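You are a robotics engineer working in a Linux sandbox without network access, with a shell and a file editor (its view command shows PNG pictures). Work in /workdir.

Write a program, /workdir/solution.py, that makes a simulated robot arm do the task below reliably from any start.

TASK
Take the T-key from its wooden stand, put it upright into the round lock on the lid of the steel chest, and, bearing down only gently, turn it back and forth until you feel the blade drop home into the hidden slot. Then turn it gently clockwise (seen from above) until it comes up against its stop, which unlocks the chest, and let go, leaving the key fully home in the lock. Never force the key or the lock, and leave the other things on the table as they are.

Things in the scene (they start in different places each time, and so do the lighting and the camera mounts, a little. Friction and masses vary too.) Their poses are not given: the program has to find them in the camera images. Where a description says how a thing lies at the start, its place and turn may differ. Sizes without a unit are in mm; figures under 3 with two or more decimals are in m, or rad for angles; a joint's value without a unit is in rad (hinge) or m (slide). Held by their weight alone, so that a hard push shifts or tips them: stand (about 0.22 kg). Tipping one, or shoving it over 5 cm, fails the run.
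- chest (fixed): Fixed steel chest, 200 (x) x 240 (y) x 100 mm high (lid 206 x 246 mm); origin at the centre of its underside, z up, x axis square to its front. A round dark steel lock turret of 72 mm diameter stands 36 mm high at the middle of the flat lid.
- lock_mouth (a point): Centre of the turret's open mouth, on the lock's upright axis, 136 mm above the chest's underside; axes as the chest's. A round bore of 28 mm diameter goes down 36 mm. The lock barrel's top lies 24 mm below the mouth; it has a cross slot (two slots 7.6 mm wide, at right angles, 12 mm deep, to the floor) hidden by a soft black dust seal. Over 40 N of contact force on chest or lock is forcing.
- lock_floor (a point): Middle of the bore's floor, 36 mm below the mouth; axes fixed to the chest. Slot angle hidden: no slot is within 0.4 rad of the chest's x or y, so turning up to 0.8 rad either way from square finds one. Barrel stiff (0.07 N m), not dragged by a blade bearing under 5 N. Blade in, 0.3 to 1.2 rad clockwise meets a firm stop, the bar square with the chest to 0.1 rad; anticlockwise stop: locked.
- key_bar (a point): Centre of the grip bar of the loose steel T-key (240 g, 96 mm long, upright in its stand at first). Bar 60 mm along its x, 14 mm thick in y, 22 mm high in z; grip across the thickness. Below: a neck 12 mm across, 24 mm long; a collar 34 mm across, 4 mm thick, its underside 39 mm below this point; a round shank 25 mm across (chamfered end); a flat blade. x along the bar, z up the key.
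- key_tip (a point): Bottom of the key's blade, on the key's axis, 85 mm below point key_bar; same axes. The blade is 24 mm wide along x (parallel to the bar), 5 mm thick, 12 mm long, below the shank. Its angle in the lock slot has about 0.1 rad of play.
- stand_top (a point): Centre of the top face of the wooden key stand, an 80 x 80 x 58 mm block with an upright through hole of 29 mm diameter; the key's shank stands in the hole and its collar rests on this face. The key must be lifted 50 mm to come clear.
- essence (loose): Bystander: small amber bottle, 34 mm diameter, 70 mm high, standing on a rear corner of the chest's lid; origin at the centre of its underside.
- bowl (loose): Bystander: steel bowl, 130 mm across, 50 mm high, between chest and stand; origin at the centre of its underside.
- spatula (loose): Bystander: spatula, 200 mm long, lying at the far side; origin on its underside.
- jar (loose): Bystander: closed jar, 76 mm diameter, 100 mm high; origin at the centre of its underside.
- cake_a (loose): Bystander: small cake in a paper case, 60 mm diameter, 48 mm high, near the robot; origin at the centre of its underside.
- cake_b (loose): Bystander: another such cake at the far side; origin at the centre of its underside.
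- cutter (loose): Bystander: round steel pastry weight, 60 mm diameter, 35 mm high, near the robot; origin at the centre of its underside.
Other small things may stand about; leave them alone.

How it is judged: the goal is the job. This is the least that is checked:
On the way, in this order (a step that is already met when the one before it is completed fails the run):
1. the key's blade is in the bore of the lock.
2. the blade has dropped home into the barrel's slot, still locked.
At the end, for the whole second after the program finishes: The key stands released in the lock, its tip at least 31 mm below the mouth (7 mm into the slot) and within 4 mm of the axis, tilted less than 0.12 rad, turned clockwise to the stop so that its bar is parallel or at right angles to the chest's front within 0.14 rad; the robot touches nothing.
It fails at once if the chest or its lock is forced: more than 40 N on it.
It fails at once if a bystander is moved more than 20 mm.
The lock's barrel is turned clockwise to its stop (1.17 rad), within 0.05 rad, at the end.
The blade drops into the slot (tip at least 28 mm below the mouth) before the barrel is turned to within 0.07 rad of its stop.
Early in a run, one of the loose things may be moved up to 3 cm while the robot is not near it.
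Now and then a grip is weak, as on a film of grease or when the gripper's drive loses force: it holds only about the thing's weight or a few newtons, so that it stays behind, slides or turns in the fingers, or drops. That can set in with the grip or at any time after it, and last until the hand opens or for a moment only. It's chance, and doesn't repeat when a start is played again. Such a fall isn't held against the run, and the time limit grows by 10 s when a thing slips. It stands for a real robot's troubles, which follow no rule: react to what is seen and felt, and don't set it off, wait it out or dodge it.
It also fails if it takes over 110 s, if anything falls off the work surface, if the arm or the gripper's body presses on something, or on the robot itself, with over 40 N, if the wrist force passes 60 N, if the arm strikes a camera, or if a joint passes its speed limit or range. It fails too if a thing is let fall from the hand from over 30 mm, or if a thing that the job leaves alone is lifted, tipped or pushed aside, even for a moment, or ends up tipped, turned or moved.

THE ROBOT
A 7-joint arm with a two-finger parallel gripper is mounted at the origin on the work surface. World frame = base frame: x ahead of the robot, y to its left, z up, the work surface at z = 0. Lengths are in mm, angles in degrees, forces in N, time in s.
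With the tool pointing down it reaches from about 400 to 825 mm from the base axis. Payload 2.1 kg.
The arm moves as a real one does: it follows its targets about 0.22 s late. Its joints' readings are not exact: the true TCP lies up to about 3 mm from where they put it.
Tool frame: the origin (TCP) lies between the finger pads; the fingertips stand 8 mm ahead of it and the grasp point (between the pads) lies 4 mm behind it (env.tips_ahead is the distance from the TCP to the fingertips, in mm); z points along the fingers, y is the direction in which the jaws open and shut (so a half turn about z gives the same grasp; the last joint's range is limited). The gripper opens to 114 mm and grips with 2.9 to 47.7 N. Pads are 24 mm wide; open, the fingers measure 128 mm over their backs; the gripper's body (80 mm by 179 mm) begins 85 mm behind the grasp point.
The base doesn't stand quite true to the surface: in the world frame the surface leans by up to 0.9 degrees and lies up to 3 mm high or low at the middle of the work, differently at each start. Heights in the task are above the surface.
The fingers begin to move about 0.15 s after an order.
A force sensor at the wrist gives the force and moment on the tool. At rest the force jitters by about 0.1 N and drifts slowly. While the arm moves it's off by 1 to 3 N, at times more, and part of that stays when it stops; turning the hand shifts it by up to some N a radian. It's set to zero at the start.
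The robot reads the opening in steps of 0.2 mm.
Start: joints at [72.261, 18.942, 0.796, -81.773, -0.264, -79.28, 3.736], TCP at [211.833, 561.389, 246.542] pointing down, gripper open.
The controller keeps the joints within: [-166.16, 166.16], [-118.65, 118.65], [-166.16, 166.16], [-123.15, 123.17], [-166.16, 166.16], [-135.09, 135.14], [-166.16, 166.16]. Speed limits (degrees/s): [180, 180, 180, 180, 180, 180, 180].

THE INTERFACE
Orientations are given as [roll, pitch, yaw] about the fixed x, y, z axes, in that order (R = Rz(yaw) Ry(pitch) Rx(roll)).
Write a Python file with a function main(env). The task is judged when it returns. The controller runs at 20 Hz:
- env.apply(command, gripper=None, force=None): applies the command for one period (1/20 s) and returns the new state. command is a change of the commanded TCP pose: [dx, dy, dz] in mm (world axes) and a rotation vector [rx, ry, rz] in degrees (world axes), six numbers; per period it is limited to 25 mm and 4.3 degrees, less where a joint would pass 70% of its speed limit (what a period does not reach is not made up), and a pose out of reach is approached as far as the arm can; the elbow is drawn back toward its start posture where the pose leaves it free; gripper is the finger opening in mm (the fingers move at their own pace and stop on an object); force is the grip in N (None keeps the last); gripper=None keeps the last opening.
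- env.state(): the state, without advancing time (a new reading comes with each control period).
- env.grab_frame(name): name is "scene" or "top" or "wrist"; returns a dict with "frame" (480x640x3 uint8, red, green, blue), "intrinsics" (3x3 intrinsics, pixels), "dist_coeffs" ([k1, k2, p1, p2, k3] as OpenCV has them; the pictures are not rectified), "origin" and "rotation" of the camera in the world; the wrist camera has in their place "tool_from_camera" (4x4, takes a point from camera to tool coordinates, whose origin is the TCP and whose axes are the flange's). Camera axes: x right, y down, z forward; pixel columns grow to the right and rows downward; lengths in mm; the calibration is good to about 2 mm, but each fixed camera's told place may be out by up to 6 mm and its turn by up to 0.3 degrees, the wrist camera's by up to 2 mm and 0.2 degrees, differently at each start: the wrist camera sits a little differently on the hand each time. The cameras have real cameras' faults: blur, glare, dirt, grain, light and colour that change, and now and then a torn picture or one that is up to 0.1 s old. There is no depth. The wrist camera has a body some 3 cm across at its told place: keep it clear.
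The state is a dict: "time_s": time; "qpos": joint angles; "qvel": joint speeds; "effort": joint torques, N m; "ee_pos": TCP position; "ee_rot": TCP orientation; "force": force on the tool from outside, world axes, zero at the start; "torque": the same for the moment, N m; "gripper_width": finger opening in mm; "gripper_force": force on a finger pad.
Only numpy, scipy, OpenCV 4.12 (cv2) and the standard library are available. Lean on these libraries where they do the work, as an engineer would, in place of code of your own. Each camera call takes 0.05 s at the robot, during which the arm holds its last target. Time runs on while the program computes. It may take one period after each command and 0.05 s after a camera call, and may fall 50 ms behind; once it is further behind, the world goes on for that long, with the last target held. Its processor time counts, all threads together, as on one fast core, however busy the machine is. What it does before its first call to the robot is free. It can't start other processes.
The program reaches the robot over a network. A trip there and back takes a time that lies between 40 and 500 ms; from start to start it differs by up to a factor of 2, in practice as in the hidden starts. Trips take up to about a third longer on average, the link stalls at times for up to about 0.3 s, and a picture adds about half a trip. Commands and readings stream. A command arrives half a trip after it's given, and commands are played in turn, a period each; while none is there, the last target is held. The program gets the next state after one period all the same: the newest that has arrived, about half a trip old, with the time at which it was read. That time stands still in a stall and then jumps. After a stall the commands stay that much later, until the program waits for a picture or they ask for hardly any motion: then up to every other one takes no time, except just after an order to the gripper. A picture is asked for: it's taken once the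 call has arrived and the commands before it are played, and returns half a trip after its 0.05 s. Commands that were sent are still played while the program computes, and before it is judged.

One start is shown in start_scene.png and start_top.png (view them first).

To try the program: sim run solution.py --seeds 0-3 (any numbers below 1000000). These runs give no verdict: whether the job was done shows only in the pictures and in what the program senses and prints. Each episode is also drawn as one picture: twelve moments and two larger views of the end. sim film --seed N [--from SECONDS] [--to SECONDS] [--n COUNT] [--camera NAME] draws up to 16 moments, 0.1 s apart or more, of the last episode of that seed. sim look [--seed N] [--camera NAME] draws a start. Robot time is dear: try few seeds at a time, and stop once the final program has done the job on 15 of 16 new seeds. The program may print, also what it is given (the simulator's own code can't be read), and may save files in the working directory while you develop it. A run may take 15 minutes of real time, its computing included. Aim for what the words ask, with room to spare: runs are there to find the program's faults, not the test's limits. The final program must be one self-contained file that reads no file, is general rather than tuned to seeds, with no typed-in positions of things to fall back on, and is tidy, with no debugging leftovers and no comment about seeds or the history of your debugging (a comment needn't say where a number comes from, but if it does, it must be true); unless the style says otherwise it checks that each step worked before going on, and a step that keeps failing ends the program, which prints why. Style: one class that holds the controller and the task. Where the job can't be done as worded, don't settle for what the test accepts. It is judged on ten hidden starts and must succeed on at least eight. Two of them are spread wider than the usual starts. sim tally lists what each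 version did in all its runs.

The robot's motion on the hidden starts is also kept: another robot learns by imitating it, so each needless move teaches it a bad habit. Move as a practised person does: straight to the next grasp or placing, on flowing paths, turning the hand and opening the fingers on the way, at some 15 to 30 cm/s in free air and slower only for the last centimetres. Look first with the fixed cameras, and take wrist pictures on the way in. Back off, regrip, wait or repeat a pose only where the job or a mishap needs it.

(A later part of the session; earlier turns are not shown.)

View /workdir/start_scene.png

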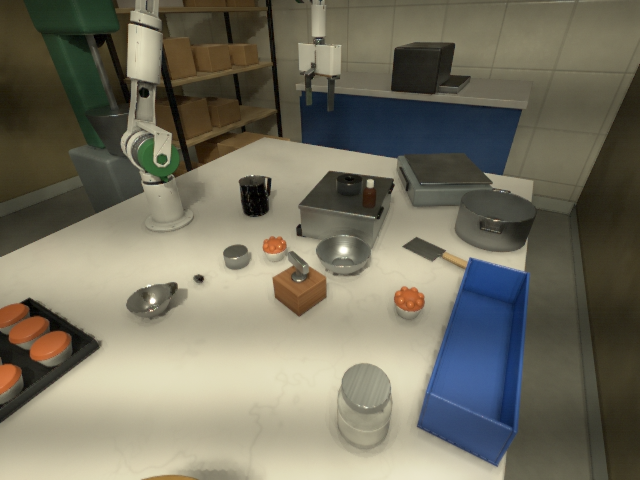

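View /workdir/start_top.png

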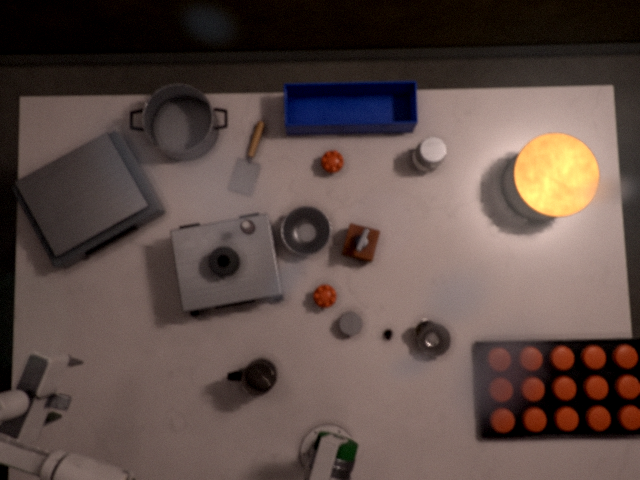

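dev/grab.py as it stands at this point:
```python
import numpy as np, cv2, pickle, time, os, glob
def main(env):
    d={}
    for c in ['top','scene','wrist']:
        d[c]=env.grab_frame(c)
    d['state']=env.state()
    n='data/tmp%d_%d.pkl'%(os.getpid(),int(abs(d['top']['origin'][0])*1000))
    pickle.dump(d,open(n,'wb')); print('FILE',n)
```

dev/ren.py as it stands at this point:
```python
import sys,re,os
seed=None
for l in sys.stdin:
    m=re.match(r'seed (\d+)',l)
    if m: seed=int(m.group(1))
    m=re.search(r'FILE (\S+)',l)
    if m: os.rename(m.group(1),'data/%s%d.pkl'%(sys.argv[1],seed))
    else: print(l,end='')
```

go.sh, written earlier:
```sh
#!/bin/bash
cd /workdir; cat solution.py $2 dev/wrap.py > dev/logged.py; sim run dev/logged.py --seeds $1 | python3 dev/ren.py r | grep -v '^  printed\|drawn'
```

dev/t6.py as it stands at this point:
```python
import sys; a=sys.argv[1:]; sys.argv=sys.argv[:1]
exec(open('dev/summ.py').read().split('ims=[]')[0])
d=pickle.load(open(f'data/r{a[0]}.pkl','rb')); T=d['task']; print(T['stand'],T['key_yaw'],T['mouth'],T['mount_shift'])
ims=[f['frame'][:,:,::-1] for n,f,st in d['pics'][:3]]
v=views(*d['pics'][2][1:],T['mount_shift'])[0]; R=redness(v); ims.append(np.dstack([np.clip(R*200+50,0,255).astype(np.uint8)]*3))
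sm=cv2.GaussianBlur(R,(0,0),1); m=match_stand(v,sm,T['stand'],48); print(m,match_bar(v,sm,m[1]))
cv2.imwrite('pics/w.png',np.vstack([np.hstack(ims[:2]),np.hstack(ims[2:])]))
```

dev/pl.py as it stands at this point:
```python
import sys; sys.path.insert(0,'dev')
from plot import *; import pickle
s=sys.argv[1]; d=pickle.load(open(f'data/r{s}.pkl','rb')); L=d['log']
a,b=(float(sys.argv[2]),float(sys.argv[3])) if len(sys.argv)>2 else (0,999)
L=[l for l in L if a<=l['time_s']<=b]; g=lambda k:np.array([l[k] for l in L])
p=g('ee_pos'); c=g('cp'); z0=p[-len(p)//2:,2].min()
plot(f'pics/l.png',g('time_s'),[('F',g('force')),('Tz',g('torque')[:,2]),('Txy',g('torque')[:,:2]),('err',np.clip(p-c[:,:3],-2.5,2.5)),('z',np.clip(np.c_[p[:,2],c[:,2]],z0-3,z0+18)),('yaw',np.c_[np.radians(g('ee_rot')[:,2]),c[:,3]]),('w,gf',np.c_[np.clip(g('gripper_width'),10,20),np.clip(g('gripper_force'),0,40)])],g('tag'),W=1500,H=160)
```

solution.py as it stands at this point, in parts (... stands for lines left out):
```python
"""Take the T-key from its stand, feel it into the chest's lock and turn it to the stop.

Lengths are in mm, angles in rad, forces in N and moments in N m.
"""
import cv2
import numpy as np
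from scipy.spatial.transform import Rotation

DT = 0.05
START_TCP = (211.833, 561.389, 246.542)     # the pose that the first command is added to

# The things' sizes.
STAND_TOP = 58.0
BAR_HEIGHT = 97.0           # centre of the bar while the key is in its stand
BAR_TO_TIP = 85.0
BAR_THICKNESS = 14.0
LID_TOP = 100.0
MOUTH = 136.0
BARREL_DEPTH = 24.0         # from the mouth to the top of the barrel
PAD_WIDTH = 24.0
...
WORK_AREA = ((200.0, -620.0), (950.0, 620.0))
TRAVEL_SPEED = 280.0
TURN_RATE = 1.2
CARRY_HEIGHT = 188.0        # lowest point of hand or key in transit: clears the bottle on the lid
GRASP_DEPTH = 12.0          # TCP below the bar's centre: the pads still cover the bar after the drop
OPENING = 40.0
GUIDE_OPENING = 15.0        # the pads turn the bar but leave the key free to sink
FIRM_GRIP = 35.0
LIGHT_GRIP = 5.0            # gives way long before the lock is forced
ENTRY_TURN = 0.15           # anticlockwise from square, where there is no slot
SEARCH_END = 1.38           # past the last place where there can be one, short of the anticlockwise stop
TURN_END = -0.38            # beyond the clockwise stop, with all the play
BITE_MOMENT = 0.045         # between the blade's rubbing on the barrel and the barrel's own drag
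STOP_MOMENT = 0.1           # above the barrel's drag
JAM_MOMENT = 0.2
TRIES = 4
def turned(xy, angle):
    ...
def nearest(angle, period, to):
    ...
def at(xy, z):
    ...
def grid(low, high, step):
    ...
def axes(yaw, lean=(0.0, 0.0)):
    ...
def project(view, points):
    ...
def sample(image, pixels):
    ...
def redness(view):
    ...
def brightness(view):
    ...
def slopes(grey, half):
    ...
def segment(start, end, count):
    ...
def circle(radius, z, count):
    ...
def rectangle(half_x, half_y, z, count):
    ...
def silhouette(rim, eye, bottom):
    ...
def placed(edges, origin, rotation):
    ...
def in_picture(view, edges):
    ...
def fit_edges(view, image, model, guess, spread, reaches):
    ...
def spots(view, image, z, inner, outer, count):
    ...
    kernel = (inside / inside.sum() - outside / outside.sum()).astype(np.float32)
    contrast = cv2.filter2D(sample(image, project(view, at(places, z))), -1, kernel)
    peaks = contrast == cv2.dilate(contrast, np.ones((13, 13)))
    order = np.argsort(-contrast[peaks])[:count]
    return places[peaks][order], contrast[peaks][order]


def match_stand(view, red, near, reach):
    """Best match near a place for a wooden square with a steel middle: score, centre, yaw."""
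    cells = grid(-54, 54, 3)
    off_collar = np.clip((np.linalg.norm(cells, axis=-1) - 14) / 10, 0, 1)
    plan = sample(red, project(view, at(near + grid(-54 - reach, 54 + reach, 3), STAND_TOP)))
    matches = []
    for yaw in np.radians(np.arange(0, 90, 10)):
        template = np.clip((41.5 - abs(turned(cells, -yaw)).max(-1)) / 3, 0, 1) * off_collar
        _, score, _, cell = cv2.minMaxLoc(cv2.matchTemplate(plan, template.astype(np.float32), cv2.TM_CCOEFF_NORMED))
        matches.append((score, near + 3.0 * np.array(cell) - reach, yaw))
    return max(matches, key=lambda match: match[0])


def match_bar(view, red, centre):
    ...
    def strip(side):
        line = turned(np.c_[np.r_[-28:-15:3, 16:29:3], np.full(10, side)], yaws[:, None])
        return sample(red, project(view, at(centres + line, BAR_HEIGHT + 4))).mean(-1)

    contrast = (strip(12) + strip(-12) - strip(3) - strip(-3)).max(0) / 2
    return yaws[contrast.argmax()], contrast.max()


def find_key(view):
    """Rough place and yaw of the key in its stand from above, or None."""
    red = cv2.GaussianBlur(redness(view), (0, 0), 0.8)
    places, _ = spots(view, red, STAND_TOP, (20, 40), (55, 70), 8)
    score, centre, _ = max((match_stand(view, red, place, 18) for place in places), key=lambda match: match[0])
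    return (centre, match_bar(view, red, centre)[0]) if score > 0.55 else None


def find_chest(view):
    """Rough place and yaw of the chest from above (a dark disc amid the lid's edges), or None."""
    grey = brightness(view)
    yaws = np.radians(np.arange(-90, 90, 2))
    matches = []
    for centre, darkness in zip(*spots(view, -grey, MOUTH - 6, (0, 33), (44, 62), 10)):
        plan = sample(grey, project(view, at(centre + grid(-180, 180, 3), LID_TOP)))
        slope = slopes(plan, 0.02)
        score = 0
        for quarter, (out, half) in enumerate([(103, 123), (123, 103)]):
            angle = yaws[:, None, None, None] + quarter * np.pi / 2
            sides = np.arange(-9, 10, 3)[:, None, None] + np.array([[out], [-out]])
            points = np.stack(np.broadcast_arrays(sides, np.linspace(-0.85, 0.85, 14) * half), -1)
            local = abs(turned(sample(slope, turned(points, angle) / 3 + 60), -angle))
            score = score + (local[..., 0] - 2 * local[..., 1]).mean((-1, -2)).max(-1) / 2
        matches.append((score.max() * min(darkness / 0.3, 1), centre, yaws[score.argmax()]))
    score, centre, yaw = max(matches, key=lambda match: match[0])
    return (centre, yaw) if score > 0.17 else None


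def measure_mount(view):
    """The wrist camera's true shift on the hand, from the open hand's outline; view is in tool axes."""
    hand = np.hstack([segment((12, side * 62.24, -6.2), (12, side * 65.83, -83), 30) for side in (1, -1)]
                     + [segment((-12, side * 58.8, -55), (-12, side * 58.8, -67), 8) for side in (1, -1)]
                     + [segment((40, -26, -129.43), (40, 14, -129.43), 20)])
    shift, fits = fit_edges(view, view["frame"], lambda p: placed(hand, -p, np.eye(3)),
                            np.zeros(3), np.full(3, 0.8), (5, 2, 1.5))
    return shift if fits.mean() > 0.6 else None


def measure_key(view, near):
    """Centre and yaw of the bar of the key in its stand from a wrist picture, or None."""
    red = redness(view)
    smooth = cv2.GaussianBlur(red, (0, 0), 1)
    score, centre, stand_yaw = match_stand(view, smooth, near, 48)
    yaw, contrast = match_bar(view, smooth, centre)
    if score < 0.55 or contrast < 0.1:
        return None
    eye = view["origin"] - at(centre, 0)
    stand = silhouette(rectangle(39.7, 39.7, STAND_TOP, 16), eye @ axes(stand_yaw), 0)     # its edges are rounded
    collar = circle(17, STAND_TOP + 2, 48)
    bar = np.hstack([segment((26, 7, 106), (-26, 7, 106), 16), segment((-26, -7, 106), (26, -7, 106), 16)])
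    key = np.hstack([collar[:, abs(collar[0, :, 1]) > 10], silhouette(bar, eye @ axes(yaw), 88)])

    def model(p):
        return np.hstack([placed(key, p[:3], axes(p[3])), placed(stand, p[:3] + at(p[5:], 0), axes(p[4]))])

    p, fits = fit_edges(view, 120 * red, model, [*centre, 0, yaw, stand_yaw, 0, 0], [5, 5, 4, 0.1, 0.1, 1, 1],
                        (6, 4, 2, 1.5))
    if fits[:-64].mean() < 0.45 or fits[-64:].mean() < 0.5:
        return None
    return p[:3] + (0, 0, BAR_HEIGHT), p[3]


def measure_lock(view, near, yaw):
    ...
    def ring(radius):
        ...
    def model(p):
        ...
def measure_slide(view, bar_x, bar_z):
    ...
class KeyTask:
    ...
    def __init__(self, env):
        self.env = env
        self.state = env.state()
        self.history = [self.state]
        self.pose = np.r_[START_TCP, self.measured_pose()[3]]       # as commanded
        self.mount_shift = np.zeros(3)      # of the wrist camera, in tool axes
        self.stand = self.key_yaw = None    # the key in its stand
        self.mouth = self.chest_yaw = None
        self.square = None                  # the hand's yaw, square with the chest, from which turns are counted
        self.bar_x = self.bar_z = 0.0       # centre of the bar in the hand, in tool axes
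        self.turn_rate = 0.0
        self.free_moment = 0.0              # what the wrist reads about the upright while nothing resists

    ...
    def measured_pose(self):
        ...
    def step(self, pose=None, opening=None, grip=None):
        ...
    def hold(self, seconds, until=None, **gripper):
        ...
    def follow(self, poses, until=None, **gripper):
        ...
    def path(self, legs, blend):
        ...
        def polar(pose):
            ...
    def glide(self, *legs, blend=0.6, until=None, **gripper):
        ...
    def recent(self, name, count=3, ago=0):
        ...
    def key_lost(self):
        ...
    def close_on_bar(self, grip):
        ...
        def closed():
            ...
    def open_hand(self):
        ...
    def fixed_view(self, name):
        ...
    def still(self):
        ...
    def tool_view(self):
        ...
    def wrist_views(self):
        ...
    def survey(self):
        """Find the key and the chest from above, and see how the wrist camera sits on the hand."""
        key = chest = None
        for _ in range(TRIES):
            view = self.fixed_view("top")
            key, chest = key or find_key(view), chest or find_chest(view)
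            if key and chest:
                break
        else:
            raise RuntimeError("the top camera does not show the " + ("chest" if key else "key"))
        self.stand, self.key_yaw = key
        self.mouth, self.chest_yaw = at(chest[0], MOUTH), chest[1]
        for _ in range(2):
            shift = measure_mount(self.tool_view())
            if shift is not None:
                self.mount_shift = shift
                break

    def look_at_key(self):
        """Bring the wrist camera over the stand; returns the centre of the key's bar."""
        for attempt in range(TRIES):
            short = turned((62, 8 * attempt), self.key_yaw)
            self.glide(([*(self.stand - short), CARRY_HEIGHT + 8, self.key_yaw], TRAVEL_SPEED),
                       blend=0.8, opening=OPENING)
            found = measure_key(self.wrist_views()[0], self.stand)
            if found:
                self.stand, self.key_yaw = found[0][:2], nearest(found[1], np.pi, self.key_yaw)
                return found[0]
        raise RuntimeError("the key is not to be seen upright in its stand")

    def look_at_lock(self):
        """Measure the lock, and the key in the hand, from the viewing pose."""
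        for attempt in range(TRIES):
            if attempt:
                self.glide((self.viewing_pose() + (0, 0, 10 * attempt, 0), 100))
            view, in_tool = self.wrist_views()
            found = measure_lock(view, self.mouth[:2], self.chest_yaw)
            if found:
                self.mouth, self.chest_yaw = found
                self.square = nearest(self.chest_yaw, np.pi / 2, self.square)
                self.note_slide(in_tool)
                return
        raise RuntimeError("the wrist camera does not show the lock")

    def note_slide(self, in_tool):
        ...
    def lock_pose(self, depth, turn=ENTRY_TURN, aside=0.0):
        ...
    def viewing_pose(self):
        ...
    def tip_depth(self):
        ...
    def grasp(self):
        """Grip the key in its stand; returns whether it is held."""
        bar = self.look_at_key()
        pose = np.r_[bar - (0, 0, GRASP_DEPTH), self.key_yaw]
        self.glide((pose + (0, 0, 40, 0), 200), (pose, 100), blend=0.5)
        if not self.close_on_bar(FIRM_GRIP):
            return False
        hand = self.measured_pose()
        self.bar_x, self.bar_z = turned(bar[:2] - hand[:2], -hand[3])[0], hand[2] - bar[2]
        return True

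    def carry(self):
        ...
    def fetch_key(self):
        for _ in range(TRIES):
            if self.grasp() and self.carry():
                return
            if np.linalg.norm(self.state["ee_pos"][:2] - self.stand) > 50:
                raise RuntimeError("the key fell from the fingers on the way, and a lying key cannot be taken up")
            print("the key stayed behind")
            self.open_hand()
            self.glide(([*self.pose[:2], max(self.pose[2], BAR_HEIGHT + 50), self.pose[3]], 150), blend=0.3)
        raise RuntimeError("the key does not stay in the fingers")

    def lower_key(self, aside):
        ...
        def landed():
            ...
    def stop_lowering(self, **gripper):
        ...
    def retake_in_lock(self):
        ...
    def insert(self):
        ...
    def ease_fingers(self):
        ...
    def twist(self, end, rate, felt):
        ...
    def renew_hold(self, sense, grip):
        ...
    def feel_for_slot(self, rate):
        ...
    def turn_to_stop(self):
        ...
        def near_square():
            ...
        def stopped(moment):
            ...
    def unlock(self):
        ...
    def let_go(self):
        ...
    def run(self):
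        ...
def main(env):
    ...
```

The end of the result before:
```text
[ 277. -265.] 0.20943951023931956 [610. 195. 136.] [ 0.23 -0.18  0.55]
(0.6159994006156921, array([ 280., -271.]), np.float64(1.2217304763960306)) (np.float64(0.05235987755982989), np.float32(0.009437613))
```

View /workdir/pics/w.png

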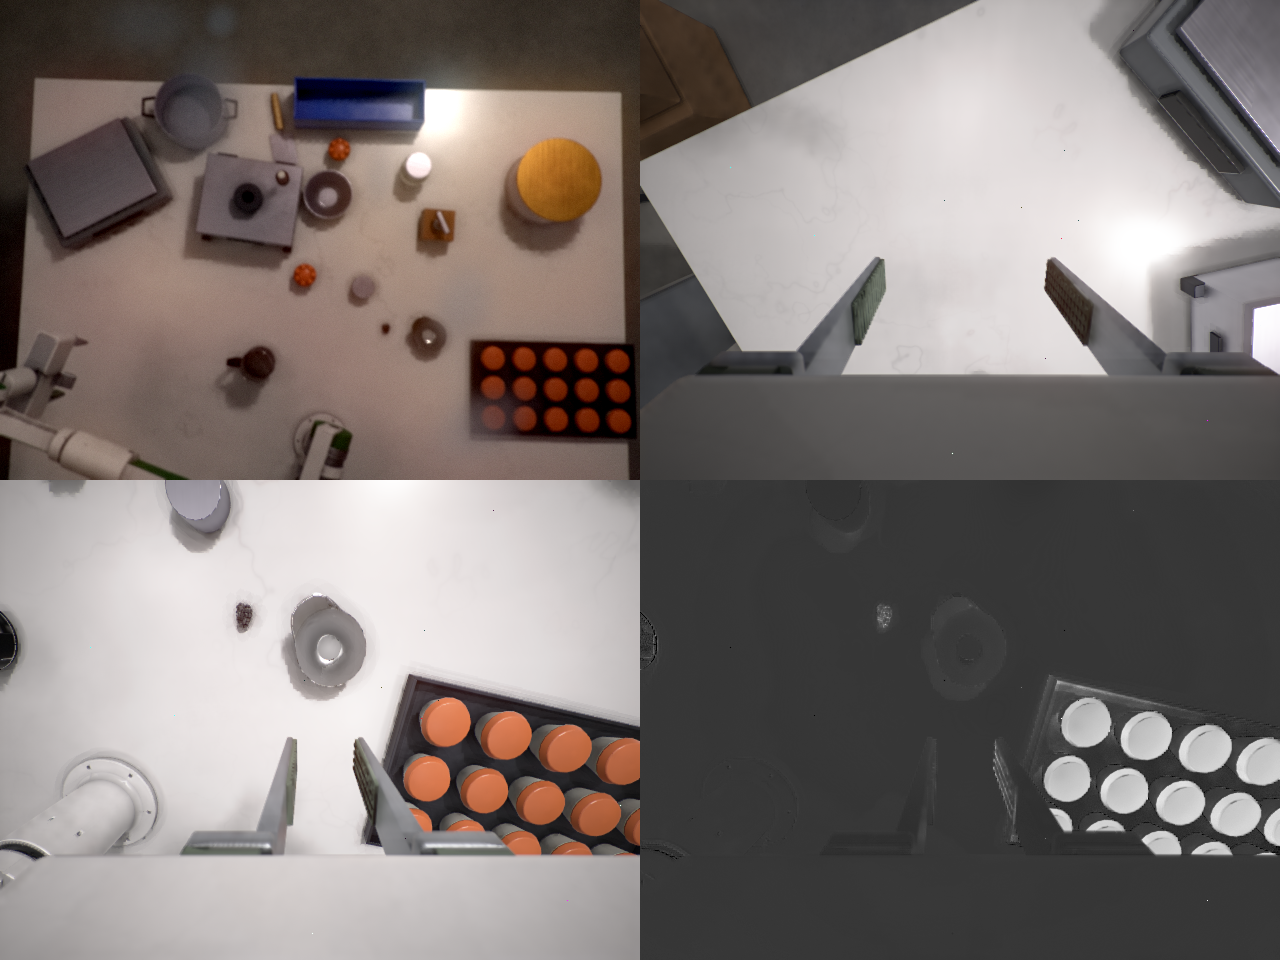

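```bash
cd /workdir; sim run dev/grab.py --seeds 100-131 | python3 dev/ren.py s | tail -1; cat > dev/t7.py <<'E'
import sys,glob; sys.argv=sys.argv[:1]
exec(open('dev/summ.py').read().split('ims=[]')[0])
def fv(f): return dict(f,axes=Rotation.from_euler('xyz',f['rotation'],degrees=True).as_matrix())
tops=[(f's{i}',pickle.load(open(f'data/s{i}.pkl','rb'))['top']) for i in [*range(16),*range(100,132)]]+[(f'r{i}',pickle.load(open(f'data/r{i}.pkl','rb'))['pics'][0][1]) for i in range(16,24)]
if __name__=='__main__' and 'NO' not in globals():
  for n,f in tops:
    v=fv(f); red=cv2.GaussianBlur(redness(v),(0,0),.8); P,C=spots(v,red,58,(20,40),(55,70),10); r=[]
    for i,(p,c) in enumerate(zip(P,C)):
        sc,ce,_=match_stand(v,red,p,18); r.append((sc,c,match_bar(v,red,ce)[1],i))
    r=np.array(sorted(r,reverse=True)); print(n,r[0],r[1],r[2:,:3].max(0))
E
python3 dev/t7.py
```

```text
32 run
s0 [0.74 0.31 0.35 7.  ] [0.41 0.3  0.01 9.  ] [0.35 0.5  0.4 ]
s1 [0.87 0.65 0.61 0.  ] [0.47 0.5  0.05 2.  ] [0.43 0.61 0.24]
s2 [0.79 0.73 0.61 0.  ] [0.36 0.39 0.08 8.  ] [0.34 0.61 0.32]
s3 [0.77 0.42 0.34 5.  ] [0.36 0.35 0.34 8.  ] [0.35 0.96 0.72]
s4 [0.83 0.67 0.71 0.  ] [0.48 0.5  0.13 4.  ] [0.45 0.63 0.25]
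s5 [0.88 0.45 0.39 1.  ] [0.34 0.26 0.01 9.  ] [0.33 0.49 0.27]
s6 [0.78 0.95 0.72 0.  ] [0.39 0.46 0.1  5.  ] [0.34 0.82 0.37]
s7 [0.87 0.6  0.61 2.  ] [0.4  0.37 0.04 5.  ] [0.32 0.62 0.78]
s8 [0.87 0.88 0.92 0.  ] [0.41 0.3  0.24 9.  ] [0.36 0.76 0.34]
s9 [0.84 0.42 0.36 0.  ] [0.39 0.23 0.12 8.  ] [0.37 0.38 0.38]
s10 [0.85 0.68 0.6  0.  ] [0.38 0.3  0.02 9.  ] [0.32 0.56 0.44]
s11 [0.86 0.33 0.3  1.  ] [0.39 0.18 0.01 4.  ] [0.33 0.33 0.14]
s12 [0.79 0.71 0.66 0.  ] [0.31 0.37 0.01 6.  ] [0.3  0.47 0.58]
s13 [0.87 0.65 0.6  1.  ] [0.35 0.52 0.01 2.  ] [0.32 0.67 0.73]
s14 [0.8  0.48 0.47 1.  ] [0.39 0.43 0.17 4.  ] [0.38 0.53 0.19]
s15 [0.81 0.57 0.58 1.  ] [0.62 0.22 0.06 9.  ] [0.39 0.64 0.71]
s100 [0.82 0.69 0.54 1.  ] [0.37 0.25 0.02 9.  ] [0.37 0.73 0.26]
s101 [0.78 0.6  0.58 0.  ] [0.38 0.29 0.02 5.  ] [0.37 0.47 0.22]
s102 [0.83 0.74 0.66 0.  ] [0.34 0.28 0.   5.  ] [0.34 0.52 0.56]
s103 [0.82 0.62 0.64 1.  ] [0.63 0.31 0.06 9.  ] [0.45 0.73 0.32]
s104 [0.8  0.89 0.84 0.  ] [0.5  0.28 0.11 8.  ] [0.4  0.72 0.38]
s105 [0.88 0.53 0.52 0.  ] [0.41 0.19 0.12 8.  ] [0.37 0.42 0.24]
s106 [0.71 0.8  0.75 2.  ] [0.37 0.44 0.02 6.  ] [0.35 0.9  0.71]
s107 [0.85 0.69 0.79 1.  ] [0.4  0.51 0.05 2.  ] [0.37 0.72 0.31]
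s108 [0.84 0.59 0.65 2.  ] [0.66 0.24 0.11 9.  ] [0.36 0.76 0.6 ]
s109 [0.86 0.44 0.44 1.  ] [0.41 0.34 0.16 5.  ] [0.37 0.46 0.21]
s110 [0.75 0.55 0.51 2.  ] [0.48 0.5  0.31 6.  ] [0.47 0.84 0.21]
s111 [0.89 0.97 0.92 0.  ] [0.4  0.39 0.04 5.  ] [0.39 0.74 0.57]
s112 [0.86 1.05 0.91 0.  ] [0.63 0.41 0.12 6.  ] [0.37 0.74 0.76]
s113 [0.87 0.64 0.63 0.  ] [0.38 0.41 0.06 4.  ] [0.36 0.59 0.21]
s114 [0.87 0.96 0.98 2.  ] [0.38 0.43 0.01 7.  ] [0.35 1.52 0.98]
s115 [0.88 0.56 0.57 0.  ] [0.39 0.3  0.11 9.  ] [0.39 0.55 0.34]
s116 [0.92 0.35 0.33 3.  ] [0.41 0.22 0.01 9.  ] [0.37 0.53 0.23]
s117 [0.85 0.83 0.65 1.  ] [0.39 0.26 0.05 9.  ] [0.39 0.92 0.89]
s118 [0.88 0.49 0.42 0.  ] [0.38 0.27 0.01 6.  ] [0.37 0.41 0.16]
s119 [0.85 0.57 0.53 0.  ] [0.36 0.25 0.01 9.  ] [0.36 0.46 0.18]
s120 [0.85 0.72 0.65 0.  ] [0.42 0.4  0.08 4.  ] [0.38 0.65 0.26]
s121 [0.76 0.64 0.57 3.  ] [0.37 0.46 0.02 6.  ] [0.31 1.28 0.89]
s122 [0.73 0.35 0.38 9.  ] [0.42 0.41 0.05 5.  ] [0.31 1.11 0.53]
s123 [0.39 0.47 0.07 3.  ] [0.33 0.37 0.08 4.  ] [0.3  0.68 0.88]
s124 [0.87 0.44 0.42 2.  ] [0.4  0.26 0.01 6.  ] [0.3  0.46 0.22]
s125 [0.88 0.6  0.57 0.  ] [0.43 0.39 0.04 5.  ] [0.36 0.56 0.23]
s126 [0.88 0.49 0.42 1.  ] [0.42 0.46 0.   2.  ] [0.41 0.59 0.24]
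s127 [0.82 0.81 0.72 0.  ] [0.57 0.38 0.24 5.  ] [0.39 0.69 0.39]
s128 [0.8  0.56 0.53 1.  ] [0.39 0.36 0.18 5.  ] [0.36 0.57 0.35]
s129 [0.86 0.71 0.53 0.  ] [0.4  0.43 0.04 3.  ] [0.38 0.57 0.31]
s130 [0.83 0.63 0.59 0.  ] [0.39 0.52 0.05 1.  ] [0.39 0.48 0.68]
s131 [0.79 0.71 0.66 0.  ] [0.36 0.54 0.1  2.  ] [0.35 0.56 0.25]
r16 [0.86 0.84 0.74 0.  ] [0.56 0.24 0.08 8.  ] [0.46 0.58 0.25]
r17 [0.79 0.53 0.52 2.  ] [0.36 0.71 0.06 0.  ] [0.35 0.56 0.26]
r18 [0.85 0.45 0.42 2.  ] [0.38 0.39 0.12 7.  ] [0.32 0.52 0.19]
r19 [0.78 0.64 0.53 0.  ] [0.44 0.37 0.2  5.  ] [0.39 0.52 0.47]
r20 [0.83 0.6  0.6  0.  ] [0.42 0.43 0.07 4.  ] [0.35 0.53 0.24]
r21 [0.77 0.62 0.65 0.  ] [0.41 0.4  0.04 6.  ] [0.37 0.56 0.75]
r22 [0.87 0.51 0.54 3.  ] [0.39 0.41 0.02 5.  ] [0.37 0.76 0.49]
r23 [0.68 0.33 0.08 7.  ] [0.64 0.64 0.65 2.  ] [0.63 0.76 0.4 ]
```

```bash
cd /workdir; cat > dev/t8.py <<'E'
NO=1; exec(open('dev/t7.py').read())
src=open('solution.py').read(); exec(src[src.index('def find_chest'):src.index('def measure_mount')].replace("score, centre, yaw = max(matches, key=lambda match: match[0])","return sorted(matches,key=lambda m:-m[0])"))
ims=[]
for n,f in tops:
    v=fv(f); red=cv2.GaussianBlur(redness(v),(0,0),.8); P,C=spots(v,red,58,(20,40),(55,70),30); r=[]
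    for i,(p,c) in enumerate(zip(P,C)):
        sc,ce,_=match_stand(v,red,p,18); b=match_bar(v,red,ce)[1]; r.append((sc*min(b/.3,1),sc,c,b,i,*ce))
    r=np.array(sorted(r,reverse=True)); m=find_chest(v); print(n,r[0],r[1][:1],'| chest %.2f %.2f'%(m[0][0],m[1][0]),m[0][1],round(m[0][2],2))
    if r[0][1]<.74 or m[0][0]<.36:
        im=f['frame'][:,:,::-1].copy()
        for p in (at(r[0][5:],58),at(m[0][1],136)): cv2.circle(im,tuple(project(v,p).astype(int)),25,(0,255,0))
        cv2.putText(im,n,(130,120),0,.8,(0,255,0)); ims.append(im[90:380,120:560])
ims+=[ims[0]*0]*(-len(ims)%4)
cv2.imwrite('pics/w.png',np.vstack([np.hstack(ims[i:i+4]) for i in range(0,len(ims),4)]))
E
python3 dev/t8.py
```

View /workdir/pics/w.png

```text
s0 [  0.74   0.74   0.31   0.35   7.   565.   192.  ] [0.28] | chest 0.49 -0.04 [ 585. -195.] -0.24
s1 [   0.87    0.87    0.65    0.61    0.    605.   -120.  ] [0.24] | chest 0.50 0.07 [590. 190.] 0.28
s2 [  0.79   0.79   0.73   0.61   0.   587.   170.  ] [0.27] | chest 0.51 0.04 [ 440. -300.] -0.24
s3 [  0.77   0.77   0.42   0.34   5.   515.   200.  ] [0.36] | chest 0.60 0.02 [ 445. -260.] 0.1
s4 [  0.83   0.83   0.67   0.71   0.   437.   217.  ] [0.25] | chest 0.49 0.06 [ 500. -120.] -0.24
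s5 [   0.88    0.88    0.45    0.39    1.    517.   -217.  ] [0.27] | chest 0.50 0.05 [400. 130.] -0.03
s6 [  0.78   0.78   0.95   0.72   0.   652.   272.  ] [0.3] | chest 0.51 -0.05 [ 430. -270.] -0.07
s7 [   0.87    0.87    0.6     0.61    2.    553.   -172.  ] [0.27] | chest 0.52 -0.02 [425. 310.] -0.14
s8 [  0.87   0.87   0.88   0.92   0.   483.   253.  ] [0.34] | chest 0.34 0.09 [ 580. -325.] 0.17
s9 [   0.84    0.84    0.42    0.36    0.    625.   -187.  ] [0.3] | chest 0.47 -0.04 [555. 235.] 0.17
s10 [  0.85   0.85   0.68   0.6    0.   442.   150.  ] [0.31] | chest 0.58 0.07 [ 585. -245.] -0.21
s11 [  0.86   0.86   0.33   0.3    1.   448.   215.  ] [0.13] | chest 0.51 0.05 [ 535. -225.] -0.28
s12 [   0.79    0.79    0.71    0.66    0.    495.   -170.  ] [0.27] | chest 0.51 0.01 [385. 260.] 0.1
s13 [   0.87    0.87    0.65    0.6     1.    495.   -215.  ] [0.28] | chest 0.70 0.01 [495. 270.] -0.14
s14 [   0.8     0.8     0.48    0.47    1.    475.   -275.  ] [0.23] | chest 0.54 0.01 [570. 150.] 0.21
s15 [   0.81    0.81    0.57    0.58    1.    510.   -200.  ] [0.38] | chest 0.59 -0.00 [520. 245.] 0.21
s100 [  0.82   0.82   0.69   0.54   1.   565.   275.  ] [0.26] | chest 0.49 0.02 [ 525. -285.] -0.28
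s101 [   0.78    0.78    0.6     0.58    0.    467.   -202.  ] [0.2] | chest 0.50 0.00 [410. 130.] 0.07
s102 [  0.83   0.83   0.74   0.66   0.   620.   122.  ] [0.23] | chest 0.68 0.11 [ 625. -245.] -0.1
s103 [   0.82    0.82    0.62    0.64    1.    558.   -175.  ] [0.28] | chest 0.48 -0.02 [495. 300.] -0.28
s104 [  0.8    0.8    0.89   0.84   0.   615.   320.  ] [0.31] | chest 0.51 0.00 [ 445. -225.] -0.07
s105 [   0.88    0.88    0.53    0.52    0.    395.   -158.  ] [0.29] | chest 0.52 0.05 [500. 270.] -0.21
s106 [  0.71   0.71   0.8    0.75   2.   455.   258.  ] [0.39] | chest 0.51 0.00 [ 545. -145.] -0.03
s107 [  0.85   0.85   0.69   0.79   1.   462.    95.  ] [0.31] | chest 0.60 -0.05 [ 540. -220.] -0.17
s108 [  0.84   0.84   0.59   0.65   2.   438.   292.  ] [0.25] | chest 0.47 -0.01 [ 520. -185.] 0.1
s109 [  0.86   0.86   0.44   0.44   1.   505.    72.  ] [0.34] | chest 0.61 -0.01 [ 430. -185.] -0.17
s110 [  0.75   0.75   0.55   0.51   2.   655.   -90.  ] [0.48] | chest 0.57 -0.01 [435. 315.] 0.0
s111 [  0.89   0.89   0.97   0.92   0.   448.   227.  ] [0.3] | chest 0.60 0.01 [ 520. -150.] 0.07
s112 [   0.86    0.86    1.05    0.91    0.    490.   -245.  ] [0.35] | chest 0.54 -0.00 [590. 235.] 0.07
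s113 [  0.87   0.87   0.64   0.63   0.   440.   210.  ] [0.22] | chest 0.46 -0.06 [ 510. -195.] 0.07
s114 [   0.87    0.87    0.96    0.98    2.    427.   -193.  ] [0.42] | chest 0.58 0.16 [430. 190.] 0.14
s115 [  0.88   0.88   0.56   0.57   0.   515.   128.  ] [0.31] | chest 0.34 -0.01 [ 650. -210.] -0.07
s116 [  0.92   0.92   0.35   0.33   3.   455.   -45.  ] [0.2] | chest 0.56 0.07 [450. 265.] 0.17
s117 [  0.85   0.85   0.83   0.65   1.   598.   260.  ] [0.31] | chest 0.60 0.00 [ 495. -245.] -0.1
s118 [   0.88    0.88    0.49    0.42    0.    482.   -240.  ] [0.14] | chest 0.44 0.03 [470. 255.] 0.0
s119 [  0.85   0.85   0.57   0.53   0.   528.   235.  ] [0.22] | chest 0.59 0.04 [ 565. -230.] -0.03
s120 [  0.85   0.85   0.72   0.65   0.   530.   160.  ] [0.27] | chest 0.56 -0.01 [ 460. -265.] 0.1
s121 [  0.76   0.76   0.64   0.57   3.   640.   263.  ] [0.27] | chest 0.37 0.05 [ 585. -315.] 0.03
s122 [  0.73   0.73   0.35   0.38   9.   568.   252.  ] [0.25] | chest 0.56 0.13 [ 445. -190.] -0.17
s123 [   0.45    0.79    0.18    0.17   16.    617.   -265.  ] [0.27] | chest 0.65 0.01 [420. 195.] -0.17
s124 [   0.87    0.87    0.44    0.42    2.    470.   -172.  ] [0.21] | chest 0.51 0.16 [535. 225.] 0.14
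s125 [   0.88    0.88    0.6     0.57    0.    450.   -210.  ] [0.21] | chest 0.61 0.08 [490. 205.] 0.24
s126 [  0.88   0.88   0.49   0.42   1.   570.   200.  ] [0.3] | chest 0.60 0.04 [ 615. -280.] -0.1
s127 [  0.82   0.82   0.81   0.72   0.   608.   317.  ] [0.47] | chest 0.61 -0.02 [ 530. -195.] 0.24
s128 [   0.8     0.8     0.56    0.53    1.    522.   -262.  ] [0.29] | chest 0.54 -0.06 [455. 175.] -0.03
s129 [   0.86    0.86    0.71    0.53    0.    550.   -110.  ] [0.27] | chest 0.42 0.09 [525. 250.] 0.21
s130 [   0.83    0.83    0.63    0.59    0.    490.   -307.  ] [0.17] | chest 0.50 0.04 [590.  65.] -0.07
s131 [   0.79    0.79    0.71    0.66    0.    557.   -317.  ] [0.24] | chest 0.50 -0.00 [510. 190.] 0.21
r16 [  0.86   0.86   0.84   0.74   0.   447.   172.  ] [0.25] | chest 0.56 0.11 [ 600. -190.] 0.21
r17 [  0.79   0.79   0.53   0.52   2.   535.   232.  ] [0.26] | chest 0.37 0.01 [ 455. -205.] -0.03
r18 [   0.85    0.85    0.45    0.42    2.    685.   -132.  ] [0.23] | chest 0.53 0.08 [415. 300.] -0.03
r19 [   0.78    0.78    0.64    0.53    0.    600.   -150.  ] [0.3] | chest 0.45 0.05 [425. 270.] -0.24
r20 [  0.83   0.83   0.6    0.6    0.   630.   120.  ] [0.32] | chest 0.46 -0.06 [ 475. -275.] -0.14
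r21 [  0.77   0.77   0.62   0.65   0.   455.   232.  ] [0.24] | chest 0.53 0.17 [ 460. -285.] -0.17
r22 [   0.87    0.87    0.51    0.54    3.    563.   -162.  ] [0.29] | chest 0.61 -0.05 [540. 220.] 0.1
r23 [   0.64    0.64    0.64    0.65    2.    565.   -300.  ] [0.44] | chest 0.44 -0.01 [610. 195.] -0.17
```

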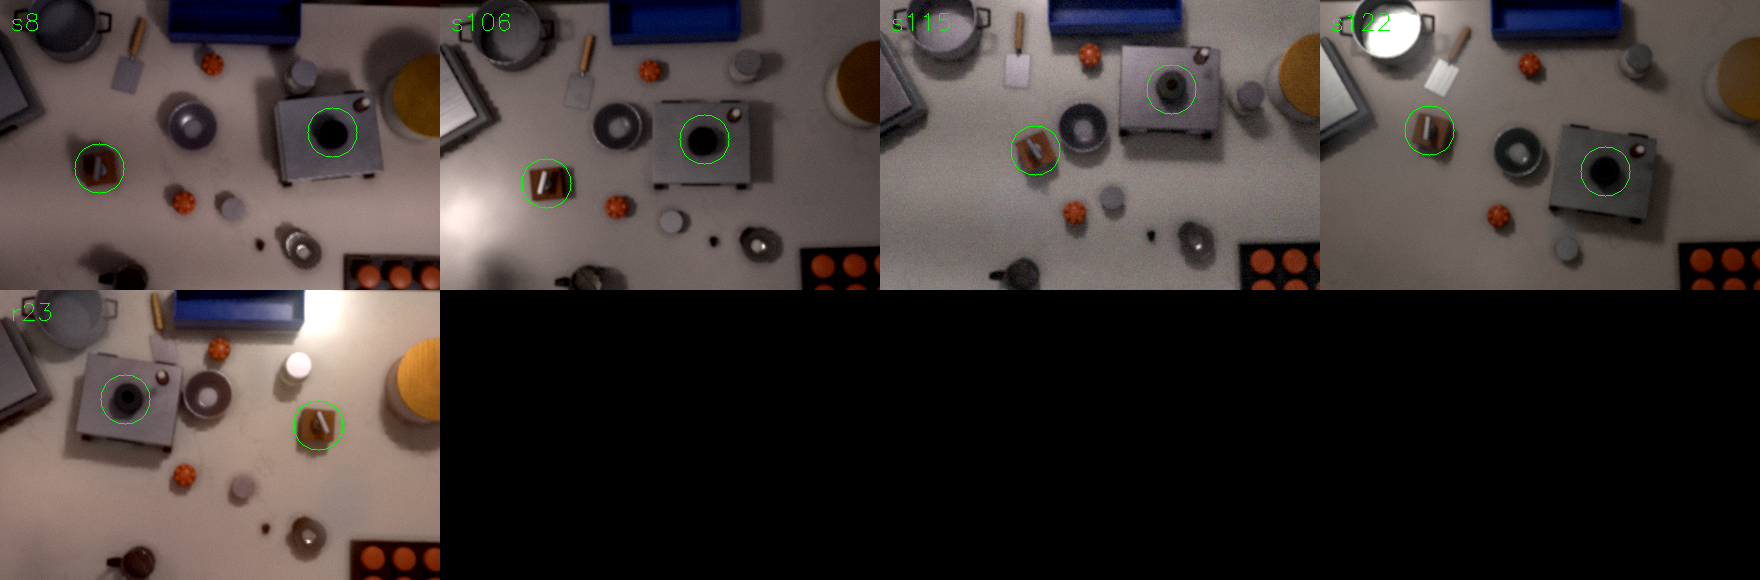

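```bash
cd /workdir; python3 - <<'E'
s=open('solution.py').read()
def rep(a,b):
    global s
    assert s.count(a)==1,a
    s=s.replace(a,b)
def between(a,b,new):
    global s
    i=s.index(a); j=s.index(b,i); s=s[:i]+new+s[j:]
between("def find_key","def find_chest",'''def find_stands(view):
    """Rough places and bar yaws of what looks from above like the key in its stand, likeliest first."""
    red = cv2.GaussianBlur(redness(view), (0, 0), 0.8)
    matches = []
    for place, wood in zip(*spots(view, red, STAND_TOP, (20, 40), (55, 70), 30)):
        if wood > 0.08:
            score, centre, _ = match_stand(view, red, place, 18)
            yaw, steel = match_bar(view, red, centre)
            matches.append((score * min(steel / (0.7 * wood), 1) * min(wood / 0.15, 1), centre, yaw))
    matches.sort(key=lambda match: -match[0])
    return [(centre, yaw) for score, centre, yaw in matches[:2] if score > 0.42]


''')
rep("(0, 33), (44, 62), 10)","(0, 33), (44, 62), 20)")
rep('''    cells = grid(-54, 54, 3)
    off_collar = np.clip((np.linalg.norm(cells, axis=-1) - 14) / 10, 0, 1)
''','')
rep('''    for yaw in np.radians(np.arange(0, 90, 10)):
        template = np.clip((41.5 - abs(turned(cells, -yaw)).max(-1)) / 3, 0, 1) * off_collar
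        _, score, _, cell = cv2.minMaxLoc(cv2.matchTemplate(plan, template.astype(np.float32), cv2.TM_CCOEFF_NORMED))
''','''    for yaw in np.radians(np.arange(0, 90, 10)):
        _, score, _, cell = cv2.minMaxLoc(cv2.matchTemplate(plan, stand_template(yaw), cv2.TM_CCOEFF_NORMED))
''')
rep('''def match_stand(''','''@functools.cache
def stand_template(yaw):
    """The stand's top from above in 3 mm cells: a wooden square with a steel middle."""
    cells = grid(-54, 54, 3)
    square = np.clip((41.5 - abs(turned(cells, -yaw)).max(-1)) / 3, 0, 1)
    return (square * np.clip((np.linalg.norm(cells, axis=-1) - 14) / 10, 0, 1)).astype(np.float32)


def match_stand(''')
rep("Best match near a place for a wooden square with a steel middle: score, centre, yaw.","Best match for the stand near a place: score, centre, yaw.")
rep("import cv2\n","import functools\n\nimport cv2\n")
rep('''        self.stand = self.key_yaw = None    # the key in its stand
''','''        self.stands = []                    # (place, yaw) of the key in its stand, likeliest first
''')
between("        key = chest = None\n","        self.mouth, self.chest_yaw = at",'''        chest = None
        for _ in range(TRIES):
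            view = self.fixed_view("top")
            self.stands, chest = self.stands or find_stands(view), chest or find_chest(view)
            if self.stands and chest:
                break
        else:
            raise RuntimeError("the top camera does not show the " + ("chest" if self.stands else "key"))
''')
between("    def look_at_key","    def look_at_lock",'''    def look_at_key(self):
        """Bring the wrist camera over the stand; returns the centre and yaw of the key's bar."""
        for place, yaw in self.stands:
            for offset in ((62, 0), (50, 15), (75, -20)):       # further viewpoints get past glare and dirt
                self.glide(([*(place - turned(offset, yaw)), CARRY_HEIGHT + 8, yaw], TRAVEL_SPEED),
                           blend=0.8, opening=OPENING)
                found = measure_key(self.wrist_views()[0], place)
                if found:
                    bar, yaw = found[0], nearest(found[1], np.pi, yaw)
                    self.stands = [(bar[:2], yaw)]
                    return bar, yaw
        raise RuntimeError("the key is not to be seen upright in its stand")

''')
rep('''        bar = self.look_at_key()
        pose = np.r_[bar - (0, 0, GRASP_DEPTH), self.key_yaw]''','''        bar, yaw = self.look_at_key()
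        pose = np.r_[bar - (0, 0, GRASP_DEPTH), yaw]''')
rep('self.state["ee_pos"][:2] - self.stand)','self.state["ee_pos"][:2] - self.stands[0][0])')
rep("score < 0.55 or contrast < 0.1","score < 0.5 or contrast < 0.08")
open('solution.py','w').write(s)
E
sed -i "s/T\['stand'\]/(T['stand'] if 'stand' in T else T['stands'][0][0])/" dev/summ.py
cat > dev/t9.py <<'E'
NO=1; exec(open('dev/t7.py').read())
src=open('solution.py').read(); exec(src[src.index('def find_stands'):src.index('def find_chest')].replace("return [(centre, yaw) for score, centre, yaw in matches[:2] if score > 0.42]","return matches").replace('find_stands','fs'))
cv2.setNumThreads(1); R=[]
for n,f in tops:
    v=fv(f); t=time.process_time(); m=fs(v); c=find_chest(v); R.append((m[0][0],m[1][0],*m[0][1],m[0][2],*c[0],time.process_time()-t))
R=np.array(R); print(R.min(0),R.max(0)); print(R[np.argsort(R[:,0]-R[:,1])[:6]])
# the empty stand must not pass as a key
for s in (20,): 
    d=pickle.load(open(f'data/r{s}.pkl','rb'))
E
python3 dev/t9.py; dev/go.sh 23 dev/fE.py; python3 dev/pl.py 23 10 30
```

View /workdir/pics/l.png

```text
[   0.64    0.19  395.   -317.     -0.84  385.   -325.      0.52] [  0.92   0.68 685.   320.     1.05 650.   315.     1.46]
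[[   0.64    0.5   565.   -300.      0.37  610.    195.      1.43]
 [   0.77    0.62  455.    232.     -0.52  460.   -285.      0.89]
 [   0.87    0.68  427.   -193.      0.    430.    190.      1.46]
 [   0.78    0.57  652.    272.     -0.47  430.   -270.      1.02]
 [   0.71    0.48  455.    258.     -0.26  545.   -145.      1.16]
 [   0.89    0.66  448.    227.      0.26  520.   -150.      1.41]]
seed 23: ran (48.48 s, 0.33 s of it while the program computed)
  peaks (forces smoothed over 0.04 s; joint_speed as a share of its limit): {'wrist_N': 10.15, 'joint_speed': 0.24}
    the key has slid 8 mm in the fingers
    the key missed the bore
    the key has slid -4 mm in the fingers
    the key missed the bore
    the key has slid -5 mm in the fingers
    the key missed the bore
    the key missed the bore
    the key has slid -4 mm in the fingers
    the key missed the bore
    the key has slid -4 mm in the fingers
    the key missed the bore
    the key has slid -8 mm in the fingers
    the key missed the bore
    the key has slid 6 mm in the fingers
    the key missed the bore
    STOPPED the key does not go into the bore
1 run
```

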